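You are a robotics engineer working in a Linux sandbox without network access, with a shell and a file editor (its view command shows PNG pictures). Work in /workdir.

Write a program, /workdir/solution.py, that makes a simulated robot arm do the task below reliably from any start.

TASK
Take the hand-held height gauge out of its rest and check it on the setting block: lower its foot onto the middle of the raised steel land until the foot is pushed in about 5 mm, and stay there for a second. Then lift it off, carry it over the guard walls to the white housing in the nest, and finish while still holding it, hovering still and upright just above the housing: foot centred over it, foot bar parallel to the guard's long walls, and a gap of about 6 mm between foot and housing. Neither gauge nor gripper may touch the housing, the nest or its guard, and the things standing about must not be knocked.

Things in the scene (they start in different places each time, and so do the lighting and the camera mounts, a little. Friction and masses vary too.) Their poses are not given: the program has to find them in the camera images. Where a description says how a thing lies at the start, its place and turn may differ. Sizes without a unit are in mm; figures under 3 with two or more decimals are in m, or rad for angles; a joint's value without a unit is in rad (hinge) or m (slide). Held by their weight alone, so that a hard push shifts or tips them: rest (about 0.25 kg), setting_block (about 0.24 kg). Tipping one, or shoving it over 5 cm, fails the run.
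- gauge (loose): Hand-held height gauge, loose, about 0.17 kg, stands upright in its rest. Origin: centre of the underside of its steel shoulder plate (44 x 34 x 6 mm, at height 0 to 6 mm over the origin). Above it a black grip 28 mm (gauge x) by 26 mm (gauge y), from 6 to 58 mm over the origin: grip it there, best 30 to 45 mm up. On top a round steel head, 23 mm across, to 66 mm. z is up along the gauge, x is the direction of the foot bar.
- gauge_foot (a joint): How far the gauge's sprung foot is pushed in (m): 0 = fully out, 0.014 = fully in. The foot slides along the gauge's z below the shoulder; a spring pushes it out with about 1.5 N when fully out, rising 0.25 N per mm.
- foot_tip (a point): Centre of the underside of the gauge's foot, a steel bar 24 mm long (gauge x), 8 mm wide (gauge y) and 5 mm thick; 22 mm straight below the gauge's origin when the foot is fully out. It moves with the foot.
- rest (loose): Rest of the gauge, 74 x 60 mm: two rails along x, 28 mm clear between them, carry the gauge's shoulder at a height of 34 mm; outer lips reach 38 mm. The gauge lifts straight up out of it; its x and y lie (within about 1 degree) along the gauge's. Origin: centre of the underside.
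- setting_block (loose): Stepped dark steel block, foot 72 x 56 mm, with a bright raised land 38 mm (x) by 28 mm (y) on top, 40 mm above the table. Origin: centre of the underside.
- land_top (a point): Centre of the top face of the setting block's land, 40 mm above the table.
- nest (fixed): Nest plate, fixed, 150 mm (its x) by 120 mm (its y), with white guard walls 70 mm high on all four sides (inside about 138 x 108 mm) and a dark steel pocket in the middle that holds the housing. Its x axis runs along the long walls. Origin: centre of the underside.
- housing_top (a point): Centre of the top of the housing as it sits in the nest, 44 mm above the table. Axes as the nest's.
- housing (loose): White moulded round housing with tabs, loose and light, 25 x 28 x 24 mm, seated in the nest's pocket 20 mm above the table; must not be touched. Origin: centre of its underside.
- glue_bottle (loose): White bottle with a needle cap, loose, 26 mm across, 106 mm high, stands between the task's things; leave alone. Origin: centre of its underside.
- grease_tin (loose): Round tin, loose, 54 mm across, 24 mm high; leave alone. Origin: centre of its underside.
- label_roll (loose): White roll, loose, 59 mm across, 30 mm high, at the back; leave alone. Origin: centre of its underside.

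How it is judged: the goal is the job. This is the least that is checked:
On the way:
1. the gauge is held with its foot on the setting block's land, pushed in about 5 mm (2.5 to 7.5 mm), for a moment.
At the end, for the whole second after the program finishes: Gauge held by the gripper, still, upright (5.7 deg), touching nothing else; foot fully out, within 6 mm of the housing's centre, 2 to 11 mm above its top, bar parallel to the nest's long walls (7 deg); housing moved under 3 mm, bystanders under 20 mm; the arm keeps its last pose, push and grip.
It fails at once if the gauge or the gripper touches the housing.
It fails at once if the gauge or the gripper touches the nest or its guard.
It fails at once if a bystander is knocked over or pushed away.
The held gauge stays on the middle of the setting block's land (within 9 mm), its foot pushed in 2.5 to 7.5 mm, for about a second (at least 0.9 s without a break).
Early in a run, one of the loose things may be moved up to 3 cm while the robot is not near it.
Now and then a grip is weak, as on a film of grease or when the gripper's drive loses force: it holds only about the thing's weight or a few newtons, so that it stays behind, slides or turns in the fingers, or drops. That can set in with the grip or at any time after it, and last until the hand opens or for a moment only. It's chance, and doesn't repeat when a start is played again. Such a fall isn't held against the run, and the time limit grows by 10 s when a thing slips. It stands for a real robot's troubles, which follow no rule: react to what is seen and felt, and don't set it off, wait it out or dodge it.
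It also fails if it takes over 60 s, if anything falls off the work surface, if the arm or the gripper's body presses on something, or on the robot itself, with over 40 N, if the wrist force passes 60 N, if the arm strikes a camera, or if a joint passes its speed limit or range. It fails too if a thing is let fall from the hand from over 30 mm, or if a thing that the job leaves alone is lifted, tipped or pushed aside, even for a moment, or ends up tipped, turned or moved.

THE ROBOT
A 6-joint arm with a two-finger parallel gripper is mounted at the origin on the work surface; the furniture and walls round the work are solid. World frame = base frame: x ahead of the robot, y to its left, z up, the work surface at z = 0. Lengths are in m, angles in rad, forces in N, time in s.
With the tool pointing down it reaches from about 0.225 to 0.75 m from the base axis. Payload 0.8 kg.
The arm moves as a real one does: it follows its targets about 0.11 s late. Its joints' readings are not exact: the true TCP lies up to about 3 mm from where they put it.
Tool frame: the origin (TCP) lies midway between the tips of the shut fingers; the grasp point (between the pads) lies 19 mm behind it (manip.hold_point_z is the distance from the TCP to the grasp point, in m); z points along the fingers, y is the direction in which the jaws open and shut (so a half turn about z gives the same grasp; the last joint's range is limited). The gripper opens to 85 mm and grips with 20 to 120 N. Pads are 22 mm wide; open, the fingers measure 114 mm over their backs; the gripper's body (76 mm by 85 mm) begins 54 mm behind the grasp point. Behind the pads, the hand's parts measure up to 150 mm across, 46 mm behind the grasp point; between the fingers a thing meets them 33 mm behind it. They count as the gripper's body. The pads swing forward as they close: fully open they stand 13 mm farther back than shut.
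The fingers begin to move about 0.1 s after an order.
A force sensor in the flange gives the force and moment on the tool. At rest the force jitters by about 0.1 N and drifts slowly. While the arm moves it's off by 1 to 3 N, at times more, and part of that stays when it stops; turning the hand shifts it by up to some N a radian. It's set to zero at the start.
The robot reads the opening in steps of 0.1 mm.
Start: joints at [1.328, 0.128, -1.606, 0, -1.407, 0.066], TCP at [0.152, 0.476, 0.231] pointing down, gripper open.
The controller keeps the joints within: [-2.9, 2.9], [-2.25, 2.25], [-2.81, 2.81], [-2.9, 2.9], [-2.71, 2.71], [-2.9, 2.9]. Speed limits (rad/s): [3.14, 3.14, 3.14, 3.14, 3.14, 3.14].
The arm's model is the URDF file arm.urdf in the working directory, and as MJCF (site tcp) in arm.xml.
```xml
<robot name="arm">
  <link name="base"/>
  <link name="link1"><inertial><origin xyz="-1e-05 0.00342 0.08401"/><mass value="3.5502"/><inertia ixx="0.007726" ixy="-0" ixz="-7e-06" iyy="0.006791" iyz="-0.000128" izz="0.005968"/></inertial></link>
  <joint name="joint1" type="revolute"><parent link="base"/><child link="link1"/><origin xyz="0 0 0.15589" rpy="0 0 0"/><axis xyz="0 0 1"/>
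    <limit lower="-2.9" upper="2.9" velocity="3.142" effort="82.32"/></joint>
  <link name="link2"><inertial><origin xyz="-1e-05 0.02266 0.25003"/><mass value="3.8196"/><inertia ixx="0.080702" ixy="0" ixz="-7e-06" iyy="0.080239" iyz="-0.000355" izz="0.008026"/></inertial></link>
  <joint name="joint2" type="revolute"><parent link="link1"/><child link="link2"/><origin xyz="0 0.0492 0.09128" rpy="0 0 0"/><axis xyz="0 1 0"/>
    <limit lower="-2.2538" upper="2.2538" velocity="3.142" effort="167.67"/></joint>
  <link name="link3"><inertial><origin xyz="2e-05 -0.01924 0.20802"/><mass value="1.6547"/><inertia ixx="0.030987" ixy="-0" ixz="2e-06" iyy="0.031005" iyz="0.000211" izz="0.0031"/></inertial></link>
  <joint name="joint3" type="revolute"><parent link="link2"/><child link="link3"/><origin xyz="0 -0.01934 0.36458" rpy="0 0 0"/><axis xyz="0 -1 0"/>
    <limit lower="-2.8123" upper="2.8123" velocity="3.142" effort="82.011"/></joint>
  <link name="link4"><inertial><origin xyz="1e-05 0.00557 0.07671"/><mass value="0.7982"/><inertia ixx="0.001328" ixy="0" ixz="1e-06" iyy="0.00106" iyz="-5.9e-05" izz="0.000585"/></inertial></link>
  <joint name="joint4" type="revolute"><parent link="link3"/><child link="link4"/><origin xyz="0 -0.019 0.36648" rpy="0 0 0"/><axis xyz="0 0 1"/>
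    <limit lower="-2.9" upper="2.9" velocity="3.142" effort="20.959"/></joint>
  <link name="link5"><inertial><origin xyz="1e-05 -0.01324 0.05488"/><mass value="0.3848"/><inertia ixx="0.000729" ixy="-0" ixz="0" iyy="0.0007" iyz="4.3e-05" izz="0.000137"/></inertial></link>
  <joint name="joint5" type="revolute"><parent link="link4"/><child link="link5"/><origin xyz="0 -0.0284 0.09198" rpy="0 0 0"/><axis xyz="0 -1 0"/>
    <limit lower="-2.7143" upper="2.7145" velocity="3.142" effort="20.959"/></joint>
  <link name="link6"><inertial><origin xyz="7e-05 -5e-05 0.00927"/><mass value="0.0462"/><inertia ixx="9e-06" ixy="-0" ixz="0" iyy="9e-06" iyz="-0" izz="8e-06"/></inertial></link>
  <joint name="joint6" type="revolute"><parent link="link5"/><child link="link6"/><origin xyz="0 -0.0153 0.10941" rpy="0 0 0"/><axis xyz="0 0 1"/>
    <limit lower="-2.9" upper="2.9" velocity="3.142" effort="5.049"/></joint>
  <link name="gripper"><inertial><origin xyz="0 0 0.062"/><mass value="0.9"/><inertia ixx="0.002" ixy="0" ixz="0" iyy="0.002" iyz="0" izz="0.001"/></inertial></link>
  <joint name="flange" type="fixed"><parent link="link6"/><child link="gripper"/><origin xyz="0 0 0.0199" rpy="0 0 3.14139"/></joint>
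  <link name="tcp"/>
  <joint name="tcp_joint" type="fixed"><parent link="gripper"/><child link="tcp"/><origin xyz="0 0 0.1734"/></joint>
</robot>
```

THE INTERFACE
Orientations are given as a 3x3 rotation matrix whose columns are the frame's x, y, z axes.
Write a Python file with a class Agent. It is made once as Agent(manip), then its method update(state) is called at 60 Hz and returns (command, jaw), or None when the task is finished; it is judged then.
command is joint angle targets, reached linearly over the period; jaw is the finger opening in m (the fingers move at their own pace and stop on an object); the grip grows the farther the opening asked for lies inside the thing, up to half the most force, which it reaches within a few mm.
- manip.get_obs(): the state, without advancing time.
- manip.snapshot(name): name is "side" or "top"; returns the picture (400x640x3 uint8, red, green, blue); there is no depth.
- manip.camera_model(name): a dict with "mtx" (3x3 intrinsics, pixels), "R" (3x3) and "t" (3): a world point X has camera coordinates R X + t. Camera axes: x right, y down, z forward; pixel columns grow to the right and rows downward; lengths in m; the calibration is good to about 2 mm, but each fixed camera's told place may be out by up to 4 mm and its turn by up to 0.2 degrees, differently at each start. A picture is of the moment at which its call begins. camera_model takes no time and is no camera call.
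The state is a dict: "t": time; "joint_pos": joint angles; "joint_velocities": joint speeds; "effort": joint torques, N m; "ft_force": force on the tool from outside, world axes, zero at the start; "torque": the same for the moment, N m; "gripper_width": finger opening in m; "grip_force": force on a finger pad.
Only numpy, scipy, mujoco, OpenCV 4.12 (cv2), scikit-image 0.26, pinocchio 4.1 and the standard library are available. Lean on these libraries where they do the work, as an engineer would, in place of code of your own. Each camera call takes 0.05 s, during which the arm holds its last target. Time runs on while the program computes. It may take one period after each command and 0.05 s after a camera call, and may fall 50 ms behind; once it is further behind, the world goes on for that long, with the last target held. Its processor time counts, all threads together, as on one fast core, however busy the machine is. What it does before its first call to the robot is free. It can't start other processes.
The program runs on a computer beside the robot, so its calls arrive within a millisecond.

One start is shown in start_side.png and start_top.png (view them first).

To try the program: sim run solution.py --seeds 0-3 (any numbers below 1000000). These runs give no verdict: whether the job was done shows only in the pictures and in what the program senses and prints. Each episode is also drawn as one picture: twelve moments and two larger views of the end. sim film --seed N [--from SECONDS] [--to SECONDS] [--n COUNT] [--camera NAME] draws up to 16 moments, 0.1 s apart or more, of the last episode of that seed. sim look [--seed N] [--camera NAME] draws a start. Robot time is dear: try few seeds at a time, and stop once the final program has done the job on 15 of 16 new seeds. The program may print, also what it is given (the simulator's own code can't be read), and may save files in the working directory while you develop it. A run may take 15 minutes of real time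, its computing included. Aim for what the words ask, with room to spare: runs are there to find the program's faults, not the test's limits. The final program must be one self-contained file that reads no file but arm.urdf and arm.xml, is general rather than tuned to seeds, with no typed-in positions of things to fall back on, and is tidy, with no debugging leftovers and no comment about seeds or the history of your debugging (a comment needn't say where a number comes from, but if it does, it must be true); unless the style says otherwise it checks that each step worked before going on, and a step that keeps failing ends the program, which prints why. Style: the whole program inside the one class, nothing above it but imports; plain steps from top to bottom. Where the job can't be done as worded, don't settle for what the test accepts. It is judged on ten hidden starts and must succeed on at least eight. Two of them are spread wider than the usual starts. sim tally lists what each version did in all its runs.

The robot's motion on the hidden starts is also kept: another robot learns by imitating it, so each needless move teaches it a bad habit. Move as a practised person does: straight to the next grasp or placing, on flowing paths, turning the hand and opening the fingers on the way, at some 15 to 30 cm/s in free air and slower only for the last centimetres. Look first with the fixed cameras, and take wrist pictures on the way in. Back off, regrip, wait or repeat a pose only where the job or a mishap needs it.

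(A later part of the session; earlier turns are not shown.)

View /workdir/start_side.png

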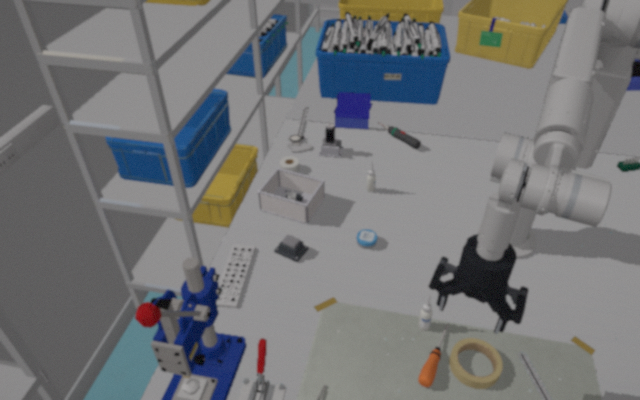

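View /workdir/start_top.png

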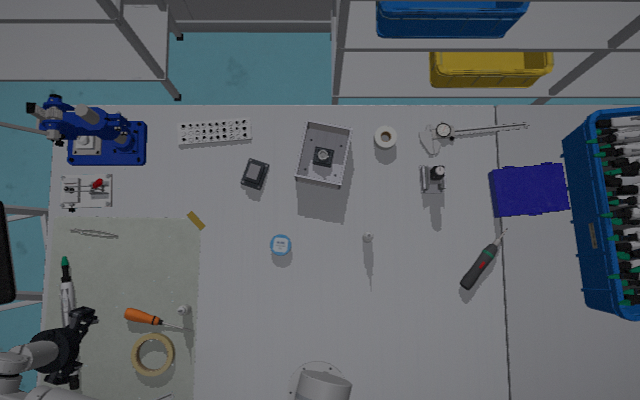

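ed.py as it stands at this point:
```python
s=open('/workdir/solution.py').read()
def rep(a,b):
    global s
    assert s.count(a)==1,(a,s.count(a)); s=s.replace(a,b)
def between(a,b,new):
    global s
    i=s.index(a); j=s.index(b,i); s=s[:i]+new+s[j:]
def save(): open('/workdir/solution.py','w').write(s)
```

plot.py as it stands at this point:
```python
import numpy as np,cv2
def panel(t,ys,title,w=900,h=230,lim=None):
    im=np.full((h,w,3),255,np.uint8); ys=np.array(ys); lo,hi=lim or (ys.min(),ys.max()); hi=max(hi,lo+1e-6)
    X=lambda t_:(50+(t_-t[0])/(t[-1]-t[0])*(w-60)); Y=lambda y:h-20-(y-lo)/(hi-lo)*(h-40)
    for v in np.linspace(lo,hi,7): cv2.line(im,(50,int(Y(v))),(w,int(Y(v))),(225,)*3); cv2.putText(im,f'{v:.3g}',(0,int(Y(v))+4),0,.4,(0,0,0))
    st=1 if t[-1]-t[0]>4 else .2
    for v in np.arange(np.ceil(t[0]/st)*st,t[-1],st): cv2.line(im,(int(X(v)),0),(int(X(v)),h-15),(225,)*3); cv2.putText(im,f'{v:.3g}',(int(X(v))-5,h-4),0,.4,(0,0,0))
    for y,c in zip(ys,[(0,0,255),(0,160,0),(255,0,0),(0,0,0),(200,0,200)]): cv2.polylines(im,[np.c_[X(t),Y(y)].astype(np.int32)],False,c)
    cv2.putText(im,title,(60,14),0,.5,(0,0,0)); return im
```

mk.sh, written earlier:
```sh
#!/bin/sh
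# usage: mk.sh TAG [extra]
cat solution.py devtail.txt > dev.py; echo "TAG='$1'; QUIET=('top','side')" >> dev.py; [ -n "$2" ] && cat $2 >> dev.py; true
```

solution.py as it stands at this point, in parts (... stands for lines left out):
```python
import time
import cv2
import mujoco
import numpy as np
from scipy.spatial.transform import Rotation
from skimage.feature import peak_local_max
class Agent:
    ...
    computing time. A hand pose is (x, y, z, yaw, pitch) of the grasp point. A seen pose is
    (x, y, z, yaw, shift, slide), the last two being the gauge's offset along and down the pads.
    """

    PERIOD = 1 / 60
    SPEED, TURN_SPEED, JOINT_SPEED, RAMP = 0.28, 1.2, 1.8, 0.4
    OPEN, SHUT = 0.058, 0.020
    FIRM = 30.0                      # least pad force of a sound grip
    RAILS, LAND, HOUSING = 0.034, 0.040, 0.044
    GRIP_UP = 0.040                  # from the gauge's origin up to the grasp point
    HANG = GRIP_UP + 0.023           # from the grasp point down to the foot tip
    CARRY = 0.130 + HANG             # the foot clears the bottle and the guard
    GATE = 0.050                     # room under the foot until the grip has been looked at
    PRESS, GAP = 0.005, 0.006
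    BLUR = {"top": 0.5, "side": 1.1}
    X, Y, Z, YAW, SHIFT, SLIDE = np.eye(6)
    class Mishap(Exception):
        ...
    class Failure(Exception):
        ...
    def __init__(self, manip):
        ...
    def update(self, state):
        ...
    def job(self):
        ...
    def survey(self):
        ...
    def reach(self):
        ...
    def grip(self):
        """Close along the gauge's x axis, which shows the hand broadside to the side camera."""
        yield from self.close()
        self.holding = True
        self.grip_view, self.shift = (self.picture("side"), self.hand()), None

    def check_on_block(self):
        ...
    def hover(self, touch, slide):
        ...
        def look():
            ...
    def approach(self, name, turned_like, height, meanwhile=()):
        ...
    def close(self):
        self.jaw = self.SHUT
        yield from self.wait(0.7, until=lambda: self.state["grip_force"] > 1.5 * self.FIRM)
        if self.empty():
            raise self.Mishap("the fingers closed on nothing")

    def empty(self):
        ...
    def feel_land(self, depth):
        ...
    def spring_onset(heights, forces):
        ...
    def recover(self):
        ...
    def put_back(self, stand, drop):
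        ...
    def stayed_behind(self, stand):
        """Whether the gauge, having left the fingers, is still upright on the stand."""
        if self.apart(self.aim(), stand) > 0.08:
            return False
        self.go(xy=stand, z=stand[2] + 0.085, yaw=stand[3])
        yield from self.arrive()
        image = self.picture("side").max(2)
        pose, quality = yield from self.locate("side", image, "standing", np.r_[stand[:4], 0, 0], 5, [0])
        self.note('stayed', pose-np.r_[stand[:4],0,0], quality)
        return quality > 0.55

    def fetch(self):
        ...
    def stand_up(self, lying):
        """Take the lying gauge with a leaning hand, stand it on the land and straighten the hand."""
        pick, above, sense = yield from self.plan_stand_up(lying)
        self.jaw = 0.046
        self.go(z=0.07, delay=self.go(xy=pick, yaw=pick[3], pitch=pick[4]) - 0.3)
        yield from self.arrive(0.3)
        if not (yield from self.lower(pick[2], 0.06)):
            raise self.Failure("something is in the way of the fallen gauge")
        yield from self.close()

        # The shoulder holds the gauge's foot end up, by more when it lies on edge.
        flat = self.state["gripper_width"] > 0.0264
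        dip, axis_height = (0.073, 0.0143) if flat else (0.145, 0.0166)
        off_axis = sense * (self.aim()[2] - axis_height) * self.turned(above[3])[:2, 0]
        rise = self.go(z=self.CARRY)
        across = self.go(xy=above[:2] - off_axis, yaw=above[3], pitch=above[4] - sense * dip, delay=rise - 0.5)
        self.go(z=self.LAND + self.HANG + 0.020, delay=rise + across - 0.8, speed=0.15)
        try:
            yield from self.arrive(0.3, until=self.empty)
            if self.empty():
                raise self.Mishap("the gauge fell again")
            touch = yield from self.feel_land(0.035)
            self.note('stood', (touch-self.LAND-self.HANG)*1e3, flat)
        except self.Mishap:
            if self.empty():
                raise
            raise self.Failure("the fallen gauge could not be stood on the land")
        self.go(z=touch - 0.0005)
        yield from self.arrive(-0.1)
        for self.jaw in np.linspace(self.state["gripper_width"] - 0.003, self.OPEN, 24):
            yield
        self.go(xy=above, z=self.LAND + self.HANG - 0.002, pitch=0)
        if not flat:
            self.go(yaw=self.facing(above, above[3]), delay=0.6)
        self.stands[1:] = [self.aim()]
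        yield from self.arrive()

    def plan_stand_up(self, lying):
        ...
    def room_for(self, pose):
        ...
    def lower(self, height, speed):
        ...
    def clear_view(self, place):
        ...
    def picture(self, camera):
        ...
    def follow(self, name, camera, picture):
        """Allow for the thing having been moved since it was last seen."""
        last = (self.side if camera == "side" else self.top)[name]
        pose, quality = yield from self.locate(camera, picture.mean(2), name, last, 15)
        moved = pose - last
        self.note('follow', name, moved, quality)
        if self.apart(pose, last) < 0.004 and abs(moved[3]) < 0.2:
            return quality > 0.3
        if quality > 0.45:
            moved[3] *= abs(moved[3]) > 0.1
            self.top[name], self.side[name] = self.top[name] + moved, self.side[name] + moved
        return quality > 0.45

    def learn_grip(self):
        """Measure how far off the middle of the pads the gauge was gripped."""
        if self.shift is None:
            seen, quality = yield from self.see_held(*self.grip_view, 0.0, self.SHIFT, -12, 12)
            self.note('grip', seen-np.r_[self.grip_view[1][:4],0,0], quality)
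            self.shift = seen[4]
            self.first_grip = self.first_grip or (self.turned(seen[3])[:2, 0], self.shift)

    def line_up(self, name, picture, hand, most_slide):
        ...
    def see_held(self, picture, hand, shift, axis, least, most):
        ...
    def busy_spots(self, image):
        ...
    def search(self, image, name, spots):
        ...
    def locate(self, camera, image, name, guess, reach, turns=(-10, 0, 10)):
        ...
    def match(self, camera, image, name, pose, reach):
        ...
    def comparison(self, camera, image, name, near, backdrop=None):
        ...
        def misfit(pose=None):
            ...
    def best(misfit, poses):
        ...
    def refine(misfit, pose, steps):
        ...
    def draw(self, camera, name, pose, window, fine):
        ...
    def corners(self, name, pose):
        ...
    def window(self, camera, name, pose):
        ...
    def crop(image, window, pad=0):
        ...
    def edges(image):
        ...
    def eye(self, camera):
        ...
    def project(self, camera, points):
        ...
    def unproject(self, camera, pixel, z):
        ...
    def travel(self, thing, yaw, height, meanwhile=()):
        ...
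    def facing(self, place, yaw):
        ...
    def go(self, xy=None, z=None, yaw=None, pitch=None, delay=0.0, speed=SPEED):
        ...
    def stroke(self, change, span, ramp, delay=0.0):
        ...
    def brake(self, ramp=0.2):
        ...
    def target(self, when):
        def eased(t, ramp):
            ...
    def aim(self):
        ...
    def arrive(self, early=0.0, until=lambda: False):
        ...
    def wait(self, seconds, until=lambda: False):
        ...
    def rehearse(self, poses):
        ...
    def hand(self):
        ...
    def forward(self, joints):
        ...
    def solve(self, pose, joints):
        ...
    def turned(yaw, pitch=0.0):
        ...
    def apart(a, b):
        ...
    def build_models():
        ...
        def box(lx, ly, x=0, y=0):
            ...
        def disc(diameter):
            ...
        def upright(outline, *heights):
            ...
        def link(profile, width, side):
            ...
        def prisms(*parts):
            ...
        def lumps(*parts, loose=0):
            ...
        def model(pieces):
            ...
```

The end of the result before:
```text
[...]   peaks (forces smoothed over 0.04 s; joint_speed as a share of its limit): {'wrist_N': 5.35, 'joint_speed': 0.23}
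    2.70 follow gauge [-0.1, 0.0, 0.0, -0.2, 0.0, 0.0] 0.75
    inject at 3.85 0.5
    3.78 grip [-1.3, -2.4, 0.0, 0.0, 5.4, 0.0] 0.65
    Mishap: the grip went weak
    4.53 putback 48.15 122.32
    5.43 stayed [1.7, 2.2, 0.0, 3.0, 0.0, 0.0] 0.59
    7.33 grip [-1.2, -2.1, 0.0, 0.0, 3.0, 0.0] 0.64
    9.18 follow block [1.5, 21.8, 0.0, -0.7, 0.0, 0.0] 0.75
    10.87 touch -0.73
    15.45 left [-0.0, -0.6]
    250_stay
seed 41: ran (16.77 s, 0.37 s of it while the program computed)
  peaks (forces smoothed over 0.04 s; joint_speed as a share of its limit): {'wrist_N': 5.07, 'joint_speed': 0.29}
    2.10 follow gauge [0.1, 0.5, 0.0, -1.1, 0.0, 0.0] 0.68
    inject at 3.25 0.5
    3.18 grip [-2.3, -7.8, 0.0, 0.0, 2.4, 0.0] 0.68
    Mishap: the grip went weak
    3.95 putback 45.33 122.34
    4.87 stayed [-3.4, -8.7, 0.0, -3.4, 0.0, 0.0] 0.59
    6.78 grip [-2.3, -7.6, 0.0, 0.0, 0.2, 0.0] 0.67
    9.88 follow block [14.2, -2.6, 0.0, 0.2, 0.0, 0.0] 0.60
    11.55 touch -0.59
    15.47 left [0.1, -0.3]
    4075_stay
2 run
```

```bash
cd /workdir; python3 - <<'E'
from ed import *
between("        if self.apart(pose, last) < 0.004","    def learn_grip",'''        noise, least_quality = ([0.003, 0.0065, 1, 0.2], 0.45) if camera == "side" else ([0.002, 0.002, 1, 0.2], 0.6)
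        if (np.abs(moved[:4]) < noise).all():
            return quality > 0.3
        if quality > least_quality:
            moved[3] *= abs(moved[3]) > 0.1
            self.top[name], self.side[name] = self.top[name] + moved, self.side[name] + moved
        return quality > least_quality

''')
rep('''        yield from self.close()
        self.holding = True
''','''        self.jaw = self.SHUT
        yield
        yield from self.follow("block", "top", self.picture("top"))
        yield from self.close()
        self.holding = True
''')
rep("FIRM = 30.0 ","FIRM = 40.0 ")
rep("> 1.5 * self.FIRM","> 1.25 * self.FIRM")
rep("return quality > 0.55","return quality > 0.45")
rep("if self.apart(self.aim(), stand) > 0.08:","if np.linalg.norm((self.aim() - stand)[:3]) > 0.08:")
save()
E
./mk.sh c; sim run dev.py --seeds 42-49 | grep -v -e drawn -e printed
cat > a7.py <<'E'
from plot import *; import pickle,glob,os,sys
rows=[]
for f in sorted(glob.glob(f'data/r_*_{sys.argv[1]}.pkl'),key=os.path.getmtime)[:4]:
    r=pickle.load(open(f,'rb')); L=r['log']; A=lambda k:np.array([l[k] for l in L]); t=A('t'); H=A('hand'); v=np.gradient(H[:,:3],t,axis=0)
    rows.append(panel(t,[np.linalg.norm(v,axis=1)*100,H[:,2]*100,np.hypot(v[:,0],v[:,1])*100,A('gripper_width')*100],f+' speed z hspeed width',w=1800,h=280,lim=(0,36)))
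cv2.imwrite('m1.png',np.vstack(rows))
E
python3 a7.py c
```

View /workdir/m1.png

```text
seed 42: ran (13.65 s, 0.22 s of it while the program computed)
  peaks (forces smoothed over 0.04 s; joint_speed as a share of its limit): {'wrist_N': 3.77, 'joint_speed': 0.32}
    3.88 follow gauge [0.4, -0.1, 0.0, 2.0, 0.0, 0.0] 0.52
    4.58 follow block [10.1, -19.4, 0.0, -0.2, 0.0, 0.0] 0.86
    4.92 grip [-0.3, 0.9, 0.0, 0.0, 2.4, 0.0] 0.86
    7.15 follow block [0.8, -2.4, 0.0, 1.5, 0.0, 0.0] 0.80
    7.23 lineup block [-0.1, -0.8, 0.0, 0.0, 2.4, 0.1] 0.86 [1.4, 1.8] [1.6, 0.7]
    8.88 touch 0.03
    11.10 lineup nest [0.1, -0.8, 0.0, 0.0, 2.4, -1.5] 0.81 [0.4, 3.3] [0.7, 1.0]
    11.52 lineup nest [-0.4, -0.9, 0.0, 0.0, 2.4, -0.3] 0.82 [0.9, 3.4] [1.2, 1.1]
    12.35 lineup nest [-0.1, -1.2, 0.0, 0.0, 2.4, -0.3] 0.80 [0.7, 3.7] [1.0, 1.2]
    12.35 left [-0.2, 0.1]
    22561_c
seed 43: ran (13.4 s, 0.23 s of it while the program computed)
  peaks (forces smoothed over 0.04 s; joint_speed as a share of its limit): {'wrist_N': 2.79, 'joint_speed': 0.26}
    3.15 follow gauge [-0.1, -0.6, 0.0, 0.5, 0.0, 0.0] 0.87
    3.88 follow block [-0.1, 26.2, 0.0, 0.0, 0.0, 0.0] 0.88
    4.18 grip [-6.2, -5.6, 0.0, 0.0, -0.9, 0.0] 0.85
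    5.87 follow block [0.2, 1.4, 0.0, -0.8, 0.0, 0.0] 0.81
    5.95 lineup block [-6.2, -3.4, 0.0, 0.0, -0.9, -1.3] 0.84 [-0.7, 0.5] [-0.7, 0.1]
    7.60 touch 0.03
    10.85 lineup nest [-5.7, -5.6, 0.0, 0.0, -0.9, -2.9] 0.79 [3.7, 2.5] [3.9, 1.1]
    11.28 lineup nest [-4.9, -6.0, 0.0, 0.0, -0.9, -1.6] 0.84 [2.9, 2.9] [3.2, 1.1]
    12.10 lineup nest [-5.3, -4.2, 0.0, 0.0, -0.9, -2.0] 0.82 [3.3, 1.1] [3.3, 0.6]
    12.10 left [0.1, -0.5]
    11653_c
seed 44: ran (13.98 s, 0.47 s of it while the program computed)
  peaks (forces smoothed over 0.04 s; joint_speed as a share of its limit): {'wrist_N': 3.45, 'joint_speed': 0.32}
    3.47 follow gauge [0.2, -0.3, 0.0, 0.8, 0.0, 0.0] 0.80
    4.17 follow block [-7.5, 22.4, 0.0, 0.0, 0.0, 0.0] 0.85
    4.52 grip [0.6, -5.9, 0.0, 0.0, -0.2, 0.0] 0.86
    5.90 follow block [0.6, 1.1, 0.0, -1.2, 0.0, 0.0] 0.89
    6.00 lineup block [1.4, -2.7, 0.0, 0.0, -0.2, 0.6] 0.85 [-4.0, -4.8] [-4.1, -3.0]
    7.65 touch 0.03
    11.38 lineup nest [0.5, -7.0, 0.0, 0.0, -0.2, 0.5] 0.73 [-1.5, 5.3] [-0.6, 1.4]
    11.83 lineup nest [0.9, -6.4, 0.0, 0.0, -0.2, 2.2] 0.73 [-1.9, 4.7] [-1.0, 1.1]
    12.68 lineup nest [0.5, -4.8, 0.0, 0.0, -0.2, 2.0] 0.71 [-1.5, 3.1] [-0.9, 0.6]
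    12.68 left [0.1, -0.5]
    14310_c
seed 45: ran (12.28 s, 0.48 s of it while the program computed)
  peaks (forces smoothed over 0.04 s; joint_speed as a share of its limit): {'wrist_N': 4.44, 'joint_speed': 0.27}
    2.50 follow gauge [0.3, -0.4, 0.0, 2.2, 0.0, 0.0] 0.71
    3.20 follow block [-0.0, -0.0, 0.0, 0.1, 0.0, 0.0] 0.80
    3.55 grip [0.3, 3.2, 0.0, 0.0, 0.8, 0.0] 0.78
    5.30 follow block [-18.3, -18.5, 0.0, 1.3, 0.0, 0.0] 0.84
    5.35 lineup block [1.6, 4.4, 0.0, 0.0, 0.8, 0.4] 0.84 [-4.4, 1.7] [-4.0, 0.8]
    7.00 touch -0.35
    9.75 lineup nest [2.5, 4.9, 0.0, 0.0, 0.8, -0.2] 0.84 [-2.7, 2.0] [-2.5, 0.8]
    10.17 lineup nest [2.3, 5.1, 0.0, 0.0, 0.8, 0.0] 0.81 [-2.4, 1.8] [-2.3, 0.7]
    10.98 lineup nest [2.5, 4.3, 0.0, 0.0, 0.8, 0.2] 0.82 [-2.7, 2.6] [-2.5, 1.0]
    10.98 left [-0.2, 0.2]
    3261_c
seed 46: ran (14.03 s, 0.35 s of it while the program computed)
  peaks (forces smoothed over 0.04 s; joint_speed as a share of its limit): {'wrist_N': 3.59, 'joint_speed': 0.37}
    3.82 follow gauge [-0.1, -0.2, 0.0, -0.4, 0.0, 0.0] 0.61
    4.53 follow block [-10.4, 16.3, 0.0, -0.1, 0.0, 0.0] 0.85
    4.88 grip [-1.3, 9.4, 0.0, 0.0, 4.1, 0.0] 0.86
    6.75 follow block [1.1, -0.2, 0.0, -0.1, 0.0, 0.0] 0.79
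    6.87 lineup block [-1.7, 7.1, 0.0, 0.0, 4.1, 0.2] 0.86 [0.9, -2.3] [0.4, -0.6]
    8.52 touch 0.03
    11.43 lineup nest [-1.0, 4.8, 0.0, 0.0, 4.1, -2.2] 0.77 [0.5, 9.0] [1.6, 2.1]
    11.88 lineup nest [-1.2, 4.2, 0.0, 0.0, 4.1, 0.7] 0.77 [0.8, 9.6] [1.9, 2.2]
    12.73 lineup nest [-1.2, 4.3, 0.0, 0.0, 4.1, -1.8] 0.73 [0.8, 9.5] [1.9, 2.2]
    12.73 left [-0.1, -0.0]
    14775_c
seed 47: ran (12.62 s, 0.44 s of it while the program computed)
  peaks (forces smoothed over 0.04 s; joint_speed as a share of its limit): {'wrist_N': 3.08, 'joint_speed': 0.24}
    3.17 follow gauge [0.2, 0.4, 0.0, 1.6, 0.0, 0.0] 0.67
    3.88 follow block [-0.0, 0.0, 0.0, -0.0, 0.0, 0.0] 0.86
    4.22 grip [-6.6, 3.6, 0.0, 0.0, -3.7, 0.0] 0.83
    5.53 follow block [18.6, 10.5, 0.0, 0.1, 0.0, 0.0] 0.80
    5.61 lineup block [-4.5, 2.3, 0.0, 0.0, -3.7, -1.5] 0.73 [-3.7, 0.5] [-3.5, 0.0]
    7.26 touch -0.07
    10.11 lineup nest [-6.3, 5.0, 0.0, 0.0, -3.7, 2.7] 0.85 [-1.1, 2.5] [-0.7, 0.7]
    10.51 lineup nest [-6.6, 4.5, 0.0, 0.0, -3.7, 0.1] 0.85 [-0.9, 3.0] [-0.4, 0.8]
    11.32 lineup nest [-6.3, 4.7, 0.0, 0.0, -3.7, 1.8] 0.85 [-1.1, 2.8] [-0.7, 0.7]
    11.32 left [-0.3, -0.1]
    27775_c
seed 48: ran (14.48 s, 0.22 s of it while the program computed)
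  peaks (forces smoothed over 0.04 s; joint_speed as a share of its limit): {'wrist_N': 3.08, 'joint_speed': 0.33}
    3.88 follow gauge [-0.1, 0.1, 0.0, -0.1, 0.0, 0.0] 0.63
    4.60 follow block [-5.2, -15.0, 0.0, 0.2, 0.0, 0.0] 0.86
    4.93 grip [2.1, -0.8, 0.0, 0.0, -2.4, 0.0] 0.86
    7.58 follow block [0.7, 1.7, 0.0, -0.4, 0.0, 0.0] 0.85
    7.70 lineup block [1.8, -1.8, 0.0, 0.0, -2.4, 2.2] 0.82 [-0.3, 5.4] [0.5, 1.5]
    9.35 touch 0.03
    11.92 lineup nest [2.2, -2.4, 0.0, 0.0, -2.4, 0.7] 0.83 [1.3, 7.8] [2.4, 1.9]
    12.35 lineup nest [2.1, -2.4, 0.0, 0.0, -2.4, 1.1] 0.83 [1.5, 7.8] [2.6, 2.0]
    13.18 lineup nest [1.9, -1.8, 0.0, 0.0, -2.4, 0.4] 0.85 [1.6, 7.2] [2.5, 2.0]
    13.18 left [-0.0, -0.0]
    10999_c
seed 49: ran (13.74 s, 0.47 s of it while the program computed)
  peaks (forces smoothed over 0.04 s; joint_speed as a share of its limit): {'wrist_N': 3.51, 'joint_speed': 0.27}
    3.49 follow gauge [-0.6, -1.7, 0.0, -3.7, 0.0, 0.0] 0.60
    4.19 follow block [4.3, 22.5, 0.0, 0.0, 0.0, 0.0] 0.86
    4.54 grip [-2.9, 3.6, 0.0, 0.0, 0.6, 0.0] 0.81
    6.22 follow block [0.4, -1.3, 0.0, -0.1, 0.0, 0.0] 0.83
    6.29 lineup block [-1.4, 8.6, 0.0, 0.0, 0.6, -0.2] 0.84 [0.7, -2.3] [0.5, -0.6]
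    7.94 touch 0.04
    11.14 lineup nest [-1.4, 1.3, 0.0, 0.0, 0.6, -0.8] 0.79 [0.6, 2.5] [0.8, 0.8]
    11.59 lineup nest [-1.4, 0.9, 0.0, 0.0, 0.6, 2.9] 0.70 [0.6, 2.9] [0.8, 0.9]
    12.44 lineup nest [-1.5, 1.8, 0.0, 0.0, 0.6, 0.9] 0.75 [0.7, 2.0] [0.8, 0.7]
    12.44 left [0.0, -0.3]
    1740_c
8 run
```

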